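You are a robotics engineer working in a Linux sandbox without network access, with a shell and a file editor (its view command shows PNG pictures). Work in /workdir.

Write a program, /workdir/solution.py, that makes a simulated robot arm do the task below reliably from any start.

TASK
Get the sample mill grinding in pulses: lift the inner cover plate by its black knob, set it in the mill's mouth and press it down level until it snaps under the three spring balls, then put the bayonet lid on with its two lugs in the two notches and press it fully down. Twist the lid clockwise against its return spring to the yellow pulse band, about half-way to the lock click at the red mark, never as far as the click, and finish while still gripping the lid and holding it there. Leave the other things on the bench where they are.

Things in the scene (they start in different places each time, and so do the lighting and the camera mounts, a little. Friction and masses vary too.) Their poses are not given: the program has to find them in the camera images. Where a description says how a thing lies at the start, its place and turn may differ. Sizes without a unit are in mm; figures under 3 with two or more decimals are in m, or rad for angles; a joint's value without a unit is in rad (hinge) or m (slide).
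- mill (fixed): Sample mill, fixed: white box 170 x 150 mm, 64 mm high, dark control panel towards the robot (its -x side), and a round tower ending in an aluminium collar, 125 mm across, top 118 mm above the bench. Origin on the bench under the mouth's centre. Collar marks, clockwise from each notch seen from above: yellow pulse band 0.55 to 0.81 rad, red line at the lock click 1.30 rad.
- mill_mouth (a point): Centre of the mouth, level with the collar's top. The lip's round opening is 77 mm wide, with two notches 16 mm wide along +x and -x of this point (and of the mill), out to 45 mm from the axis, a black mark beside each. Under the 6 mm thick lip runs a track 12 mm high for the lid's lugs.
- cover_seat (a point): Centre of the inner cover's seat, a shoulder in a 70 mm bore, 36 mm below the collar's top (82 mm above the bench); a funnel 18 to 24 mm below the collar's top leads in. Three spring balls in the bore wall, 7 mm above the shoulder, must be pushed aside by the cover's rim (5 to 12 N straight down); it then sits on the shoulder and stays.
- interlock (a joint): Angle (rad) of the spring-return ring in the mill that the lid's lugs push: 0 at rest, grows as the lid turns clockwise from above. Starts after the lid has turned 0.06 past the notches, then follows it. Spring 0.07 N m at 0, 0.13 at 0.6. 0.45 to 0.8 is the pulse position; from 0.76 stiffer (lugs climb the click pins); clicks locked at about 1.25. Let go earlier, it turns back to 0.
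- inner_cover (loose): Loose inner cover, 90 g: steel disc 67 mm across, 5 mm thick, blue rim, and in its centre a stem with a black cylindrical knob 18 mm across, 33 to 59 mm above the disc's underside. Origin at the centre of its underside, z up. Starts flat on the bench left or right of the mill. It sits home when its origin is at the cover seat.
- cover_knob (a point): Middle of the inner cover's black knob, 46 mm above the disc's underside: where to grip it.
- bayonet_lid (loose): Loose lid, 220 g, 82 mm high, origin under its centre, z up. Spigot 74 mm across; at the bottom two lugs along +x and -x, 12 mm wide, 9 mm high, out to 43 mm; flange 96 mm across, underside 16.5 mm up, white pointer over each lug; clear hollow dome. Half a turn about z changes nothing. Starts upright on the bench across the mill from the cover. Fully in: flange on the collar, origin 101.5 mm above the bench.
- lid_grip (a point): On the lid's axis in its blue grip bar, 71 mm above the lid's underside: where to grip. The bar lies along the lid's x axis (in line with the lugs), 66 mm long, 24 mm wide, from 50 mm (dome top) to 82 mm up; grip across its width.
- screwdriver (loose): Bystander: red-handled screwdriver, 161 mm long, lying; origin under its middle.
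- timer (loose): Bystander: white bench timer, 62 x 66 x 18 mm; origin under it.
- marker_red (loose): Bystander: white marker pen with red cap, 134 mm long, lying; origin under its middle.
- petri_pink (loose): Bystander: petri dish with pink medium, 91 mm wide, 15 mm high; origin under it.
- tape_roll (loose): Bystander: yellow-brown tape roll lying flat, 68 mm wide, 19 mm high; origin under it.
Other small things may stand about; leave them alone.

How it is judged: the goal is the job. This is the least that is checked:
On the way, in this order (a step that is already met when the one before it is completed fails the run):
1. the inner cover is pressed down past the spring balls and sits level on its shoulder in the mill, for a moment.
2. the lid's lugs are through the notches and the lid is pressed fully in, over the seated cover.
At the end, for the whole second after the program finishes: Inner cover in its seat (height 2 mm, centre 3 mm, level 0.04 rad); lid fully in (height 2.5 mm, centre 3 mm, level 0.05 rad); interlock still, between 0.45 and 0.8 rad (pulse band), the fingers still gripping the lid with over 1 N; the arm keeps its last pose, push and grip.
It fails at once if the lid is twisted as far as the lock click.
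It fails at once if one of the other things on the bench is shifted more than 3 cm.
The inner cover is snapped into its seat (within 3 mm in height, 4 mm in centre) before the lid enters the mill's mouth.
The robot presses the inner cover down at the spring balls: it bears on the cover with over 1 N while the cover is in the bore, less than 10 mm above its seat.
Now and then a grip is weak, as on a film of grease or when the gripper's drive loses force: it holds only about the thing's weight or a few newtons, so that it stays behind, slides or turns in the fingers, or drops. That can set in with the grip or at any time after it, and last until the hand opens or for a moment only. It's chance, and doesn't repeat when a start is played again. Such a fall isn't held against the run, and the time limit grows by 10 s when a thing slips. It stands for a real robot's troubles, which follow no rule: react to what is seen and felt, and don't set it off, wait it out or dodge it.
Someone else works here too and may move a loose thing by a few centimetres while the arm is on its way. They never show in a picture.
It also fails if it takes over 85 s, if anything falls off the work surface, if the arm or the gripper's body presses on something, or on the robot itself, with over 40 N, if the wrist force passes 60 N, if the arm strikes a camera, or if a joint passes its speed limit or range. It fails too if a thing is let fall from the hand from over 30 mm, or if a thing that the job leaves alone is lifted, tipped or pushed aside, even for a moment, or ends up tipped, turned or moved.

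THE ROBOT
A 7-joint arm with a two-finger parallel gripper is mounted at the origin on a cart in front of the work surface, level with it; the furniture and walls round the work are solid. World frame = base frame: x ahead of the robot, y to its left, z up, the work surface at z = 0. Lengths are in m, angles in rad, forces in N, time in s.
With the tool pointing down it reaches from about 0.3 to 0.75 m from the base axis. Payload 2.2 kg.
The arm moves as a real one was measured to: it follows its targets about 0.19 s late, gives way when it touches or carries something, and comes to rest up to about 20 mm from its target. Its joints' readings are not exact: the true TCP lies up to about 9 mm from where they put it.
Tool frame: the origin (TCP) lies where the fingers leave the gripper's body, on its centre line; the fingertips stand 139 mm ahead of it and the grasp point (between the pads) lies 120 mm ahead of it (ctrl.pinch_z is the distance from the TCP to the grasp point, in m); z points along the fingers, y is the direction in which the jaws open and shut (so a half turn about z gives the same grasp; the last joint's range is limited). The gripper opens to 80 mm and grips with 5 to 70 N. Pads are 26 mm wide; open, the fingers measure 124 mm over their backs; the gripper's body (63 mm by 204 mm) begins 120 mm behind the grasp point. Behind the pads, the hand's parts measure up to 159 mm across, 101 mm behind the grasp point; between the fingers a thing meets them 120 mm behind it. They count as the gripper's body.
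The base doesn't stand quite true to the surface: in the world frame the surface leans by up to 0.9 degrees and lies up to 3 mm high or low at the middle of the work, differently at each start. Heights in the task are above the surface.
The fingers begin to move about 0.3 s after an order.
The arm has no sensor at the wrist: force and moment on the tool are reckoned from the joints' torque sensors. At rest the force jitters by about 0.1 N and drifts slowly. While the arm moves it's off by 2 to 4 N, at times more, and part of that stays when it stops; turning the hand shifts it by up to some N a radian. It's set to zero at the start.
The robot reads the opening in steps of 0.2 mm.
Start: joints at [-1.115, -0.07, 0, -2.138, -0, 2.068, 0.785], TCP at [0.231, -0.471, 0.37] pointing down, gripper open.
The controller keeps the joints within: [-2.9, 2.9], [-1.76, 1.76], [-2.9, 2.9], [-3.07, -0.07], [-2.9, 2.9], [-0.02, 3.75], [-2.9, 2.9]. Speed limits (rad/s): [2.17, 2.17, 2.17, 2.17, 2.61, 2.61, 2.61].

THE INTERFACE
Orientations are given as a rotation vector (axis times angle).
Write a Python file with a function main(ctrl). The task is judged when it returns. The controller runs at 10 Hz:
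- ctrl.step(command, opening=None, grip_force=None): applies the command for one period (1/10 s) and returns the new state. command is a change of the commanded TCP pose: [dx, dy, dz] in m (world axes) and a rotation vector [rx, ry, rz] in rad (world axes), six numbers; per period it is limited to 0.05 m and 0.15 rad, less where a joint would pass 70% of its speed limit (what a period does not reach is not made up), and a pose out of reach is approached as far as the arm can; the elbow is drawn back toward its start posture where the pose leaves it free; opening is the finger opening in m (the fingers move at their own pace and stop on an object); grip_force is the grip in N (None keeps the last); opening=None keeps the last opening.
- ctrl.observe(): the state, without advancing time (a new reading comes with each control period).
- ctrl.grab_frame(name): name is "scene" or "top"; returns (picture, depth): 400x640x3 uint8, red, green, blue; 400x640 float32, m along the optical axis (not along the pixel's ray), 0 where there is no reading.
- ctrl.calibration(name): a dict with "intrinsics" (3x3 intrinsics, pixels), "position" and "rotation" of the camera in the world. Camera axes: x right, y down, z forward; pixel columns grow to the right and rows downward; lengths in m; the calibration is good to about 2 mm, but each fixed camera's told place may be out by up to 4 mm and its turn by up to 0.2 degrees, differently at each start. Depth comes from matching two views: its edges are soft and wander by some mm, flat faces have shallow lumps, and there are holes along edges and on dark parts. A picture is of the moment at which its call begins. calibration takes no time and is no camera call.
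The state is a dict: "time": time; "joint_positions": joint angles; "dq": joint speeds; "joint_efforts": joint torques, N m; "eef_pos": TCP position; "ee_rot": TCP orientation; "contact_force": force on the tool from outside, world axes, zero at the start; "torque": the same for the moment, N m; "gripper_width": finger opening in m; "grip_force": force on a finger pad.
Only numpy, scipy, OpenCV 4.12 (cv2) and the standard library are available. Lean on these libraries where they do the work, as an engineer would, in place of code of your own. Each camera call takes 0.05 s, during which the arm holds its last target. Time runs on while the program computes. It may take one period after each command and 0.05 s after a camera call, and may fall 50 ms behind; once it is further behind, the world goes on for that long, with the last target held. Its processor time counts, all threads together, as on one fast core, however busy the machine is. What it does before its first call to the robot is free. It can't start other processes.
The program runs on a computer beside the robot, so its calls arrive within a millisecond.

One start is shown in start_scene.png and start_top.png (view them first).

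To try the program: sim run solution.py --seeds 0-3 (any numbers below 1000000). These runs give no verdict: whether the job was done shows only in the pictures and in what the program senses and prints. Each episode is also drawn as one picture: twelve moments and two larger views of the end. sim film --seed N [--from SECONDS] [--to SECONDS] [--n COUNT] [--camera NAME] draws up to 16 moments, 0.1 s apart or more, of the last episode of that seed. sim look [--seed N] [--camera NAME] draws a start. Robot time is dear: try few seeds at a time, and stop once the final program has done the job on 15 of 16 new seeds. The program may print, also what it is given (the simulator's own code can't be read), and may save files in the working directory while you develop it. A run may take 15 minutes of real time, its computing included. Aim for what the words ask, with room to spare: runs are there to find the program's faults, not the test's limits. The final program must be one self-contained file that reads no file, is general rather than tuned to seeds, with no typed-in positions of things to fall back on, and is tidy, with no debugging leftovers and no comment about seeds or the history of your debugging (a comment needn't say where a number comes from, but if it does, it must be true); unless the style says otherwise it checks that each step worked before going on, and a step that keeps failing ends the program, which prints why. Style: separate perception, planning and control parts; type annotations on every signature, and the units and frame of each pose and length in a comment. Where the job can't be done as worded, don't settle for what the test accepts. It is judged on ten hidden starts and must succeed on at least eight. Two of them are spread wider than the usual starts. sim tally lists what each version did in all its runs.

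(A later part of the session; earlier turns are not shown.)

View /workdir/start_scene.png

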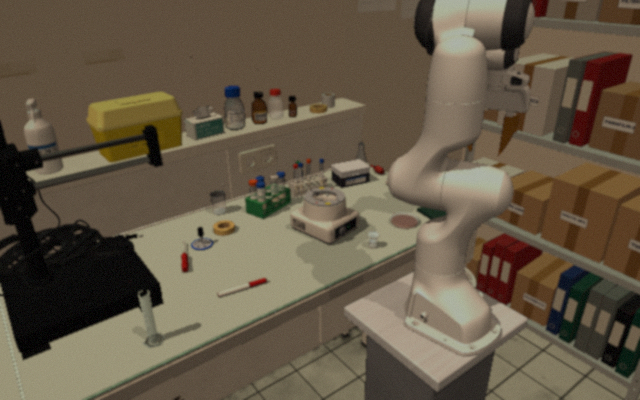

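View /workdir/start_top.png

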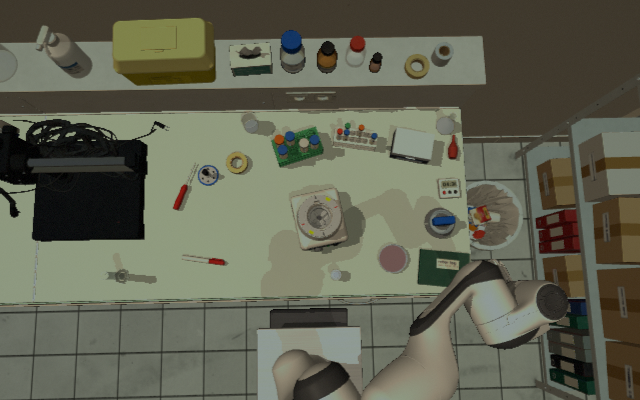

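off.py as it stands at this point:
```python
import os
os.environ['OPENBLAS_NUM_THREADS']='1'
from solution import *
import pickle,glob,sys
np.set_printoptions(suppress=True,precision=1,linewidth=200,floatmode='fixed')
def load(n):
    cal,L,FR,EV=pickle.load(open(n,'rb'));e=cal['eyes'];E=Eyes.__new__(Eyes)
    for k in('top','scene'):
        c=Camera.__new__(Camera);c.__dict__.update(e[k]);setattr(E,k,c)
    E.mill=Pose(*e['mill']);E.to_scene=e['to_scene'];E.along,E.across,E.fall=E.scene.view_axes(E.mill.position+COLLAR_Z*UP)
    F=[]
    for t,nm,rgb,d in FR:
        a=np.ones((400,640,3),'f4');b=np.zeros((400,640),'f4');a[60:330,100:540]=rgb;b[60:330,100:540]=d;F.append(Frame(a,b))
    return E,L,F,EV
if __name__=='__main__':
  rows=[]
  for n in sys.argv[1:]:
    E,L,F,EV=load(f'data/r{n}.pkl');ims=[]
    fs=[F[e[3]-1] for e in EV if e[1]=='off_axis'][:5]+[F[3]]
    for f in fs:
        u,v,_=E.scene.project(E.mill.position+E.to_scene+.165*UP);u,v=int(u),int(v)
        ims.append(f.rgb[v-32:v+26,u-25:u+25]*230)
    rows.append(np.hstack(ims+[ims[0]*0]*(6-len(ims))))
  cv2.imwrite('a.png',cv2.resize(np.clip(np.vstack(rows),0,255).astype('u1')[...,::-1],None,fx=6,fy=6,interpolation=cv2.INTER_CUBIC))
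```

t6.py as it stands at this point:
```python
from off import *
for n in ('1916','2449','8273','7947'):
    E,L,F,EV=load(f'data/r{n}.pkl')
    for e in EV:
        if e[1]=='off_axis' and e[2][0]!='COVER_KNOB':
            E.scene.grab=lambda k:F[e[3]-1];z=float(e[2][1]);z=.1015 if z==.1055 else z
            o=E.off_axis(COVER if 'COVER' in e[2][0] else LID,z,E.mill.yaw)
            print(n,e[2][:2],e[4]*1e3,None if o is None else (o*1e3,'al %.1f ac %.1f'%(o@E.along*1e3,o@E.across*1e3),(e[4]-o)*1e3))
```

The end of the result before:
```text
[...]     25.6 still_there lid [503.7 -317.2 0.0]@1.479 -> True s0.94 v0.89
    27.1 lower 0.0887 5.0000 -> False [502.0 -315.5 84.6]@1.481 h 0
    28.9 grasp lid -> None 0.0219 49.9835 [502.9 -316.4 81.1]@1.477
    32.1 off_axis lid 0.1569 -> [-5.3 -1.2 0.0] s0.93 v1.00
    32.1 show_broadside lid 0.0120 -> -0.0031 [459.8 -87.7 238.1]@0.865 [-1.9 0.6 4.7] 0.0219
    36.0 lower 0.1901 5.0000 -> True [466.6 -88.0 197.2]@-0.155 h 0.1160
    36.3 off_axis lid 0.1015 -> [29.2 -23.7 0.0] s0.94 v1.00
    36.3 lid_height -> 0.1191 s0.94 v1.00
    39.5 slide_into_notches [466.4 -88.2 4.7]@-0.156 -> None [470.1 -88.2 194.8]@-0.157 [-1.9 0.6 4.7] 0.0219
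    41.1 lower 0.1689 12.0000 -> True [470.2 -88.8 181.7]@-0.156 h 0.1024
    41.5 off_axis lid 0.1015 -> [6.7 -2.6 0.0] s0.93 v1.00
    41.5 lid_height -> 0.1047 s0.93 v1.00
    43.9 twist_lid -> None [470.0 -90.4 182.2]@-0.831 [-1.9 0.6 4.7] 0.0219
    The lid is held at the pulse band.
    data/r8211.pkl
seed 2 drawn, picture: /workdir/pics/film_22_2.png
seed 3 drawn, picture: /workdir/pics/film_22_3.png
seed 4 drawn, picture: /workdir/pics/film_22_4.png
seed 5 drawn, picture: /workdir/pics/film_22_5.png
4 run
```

```bash
cd /workdir; cat > t7.py <<'E'
from off import *
def sectors(n,dz,col):
    f=[]
    for P,N in (arc_face((0.0285, 0.0335), (0, 2 * np.pi), 0.005, 100),wall_face(0.0335, (0.0, 0.005), 100)):
        k=((np.arctan2(P[:,1],P[:,0])%(2*np.pi))/(2*np.pi)*n).astype(int)
        f+=[(P[k==i]+dz*UP,N[k==i]) for i in range(n)]
    return Pattern(f,col,True)
V={'now':COVER_RIM,'chroma2':sectors(1,0,blue_in_any_light),'chroma1':Pattern([(COVER_RIM.points,COVER_RIM.normals)],blue_in_any_light,True),'sec6':sectors(6,0,blue),'sec12':sectors(12,0,blue),'sec6c':sectors(6,0,blue_in_any_light)}
ims=[];R={k:[] for k in V}
for n in sys.argv[1:]:
    E,L,F,EV=load(f'data/r{n}.pkl');ev=[e for e in EV if e[1]=='off_axis'];x=turn(E.mill.yaw).apply([1,0,0])
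    t=[e for e in EV if e[1]=='lower' and e[2][1]=='21.0000'][0][0];seat=[l[3] for l in L if l[0]['time']>t+.25][0]
    home=ev[-1][4]
    def look(e,part):
        E.scene.grab=lambda k:F[e[3]-1];return E.off_axis(part,float(e[2][1]),float(e[2][2]))
    el=[e for e in ev if e[2][0]=='lid'][0];bl=(look(el,LID)-el[4]+E.mill.position)@E.across
    for k,p in V.items():
        c=replace(COVER,pattern_in_hand=p);bc=(look(ev[0],c)-ev[0][4]+E.mill.position)@E.across
        err=seat-(ev[1][4]-look(ev[1],c));R[k].append([(home-seat)@x-(bc-bl),err@E.along,err@E.across])
    u,v,_=E.scene.project(E.mill.position+E.to_scene+.185*UP);u,v=int(u),int(v)
    ims.append(np.vstack([F[e[3]-1].rgb[v-22:v+22,u-22:u+22]*260 for e in(ev[0],el)]))
for k in V:print(k,*(np.array(R[k]).T*1e3))
cv2.imwrite('a.png',cv2.resize(np.clip(np.hstack(ims),0,255).astype('u1')[...,::-1],None,fx=7,fy=7,interpolation=cv2.INTER_CUBIC))
E
python3 t7.py 2449 8273 7947 8211
```

View /workdir/a.png

View /workdir/pics/film_22_5.png

```text
now [0.7 0.7 0.4 4.1] [5.1 4.7 1.9 3.4] [ 0.9  1.2  0.8 -0.3]
chroma2 [ 0.8  1.4 -0.6  5.1] [4.7 6.5 6.1 3.3] [ 0.4  1.3  0.8 -0.5]
chroma1 [ 0.7  1.3 -0.5  5.0] [1.5 3.7 4.9 2.1] [ 0.5  1.4  0.9 -0.5]
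sec6 [1.1 1.1 0.9 4.0] [-0.5 -1.4 -0.3 -1.7] [0.4 1.7 1.1 0.7]
sec12 [0.6 1.1 0.6 4.0] [-1.7 -1.4 -0.4 -2.3] [0.6 1.2 1.1 0.6]
sec6c [ 1.3  1.2 -0.2  5.4] [ 4.4 -0.8  0.3 -3.0] [ 0.8  1.7  1.6 -0.0]
```

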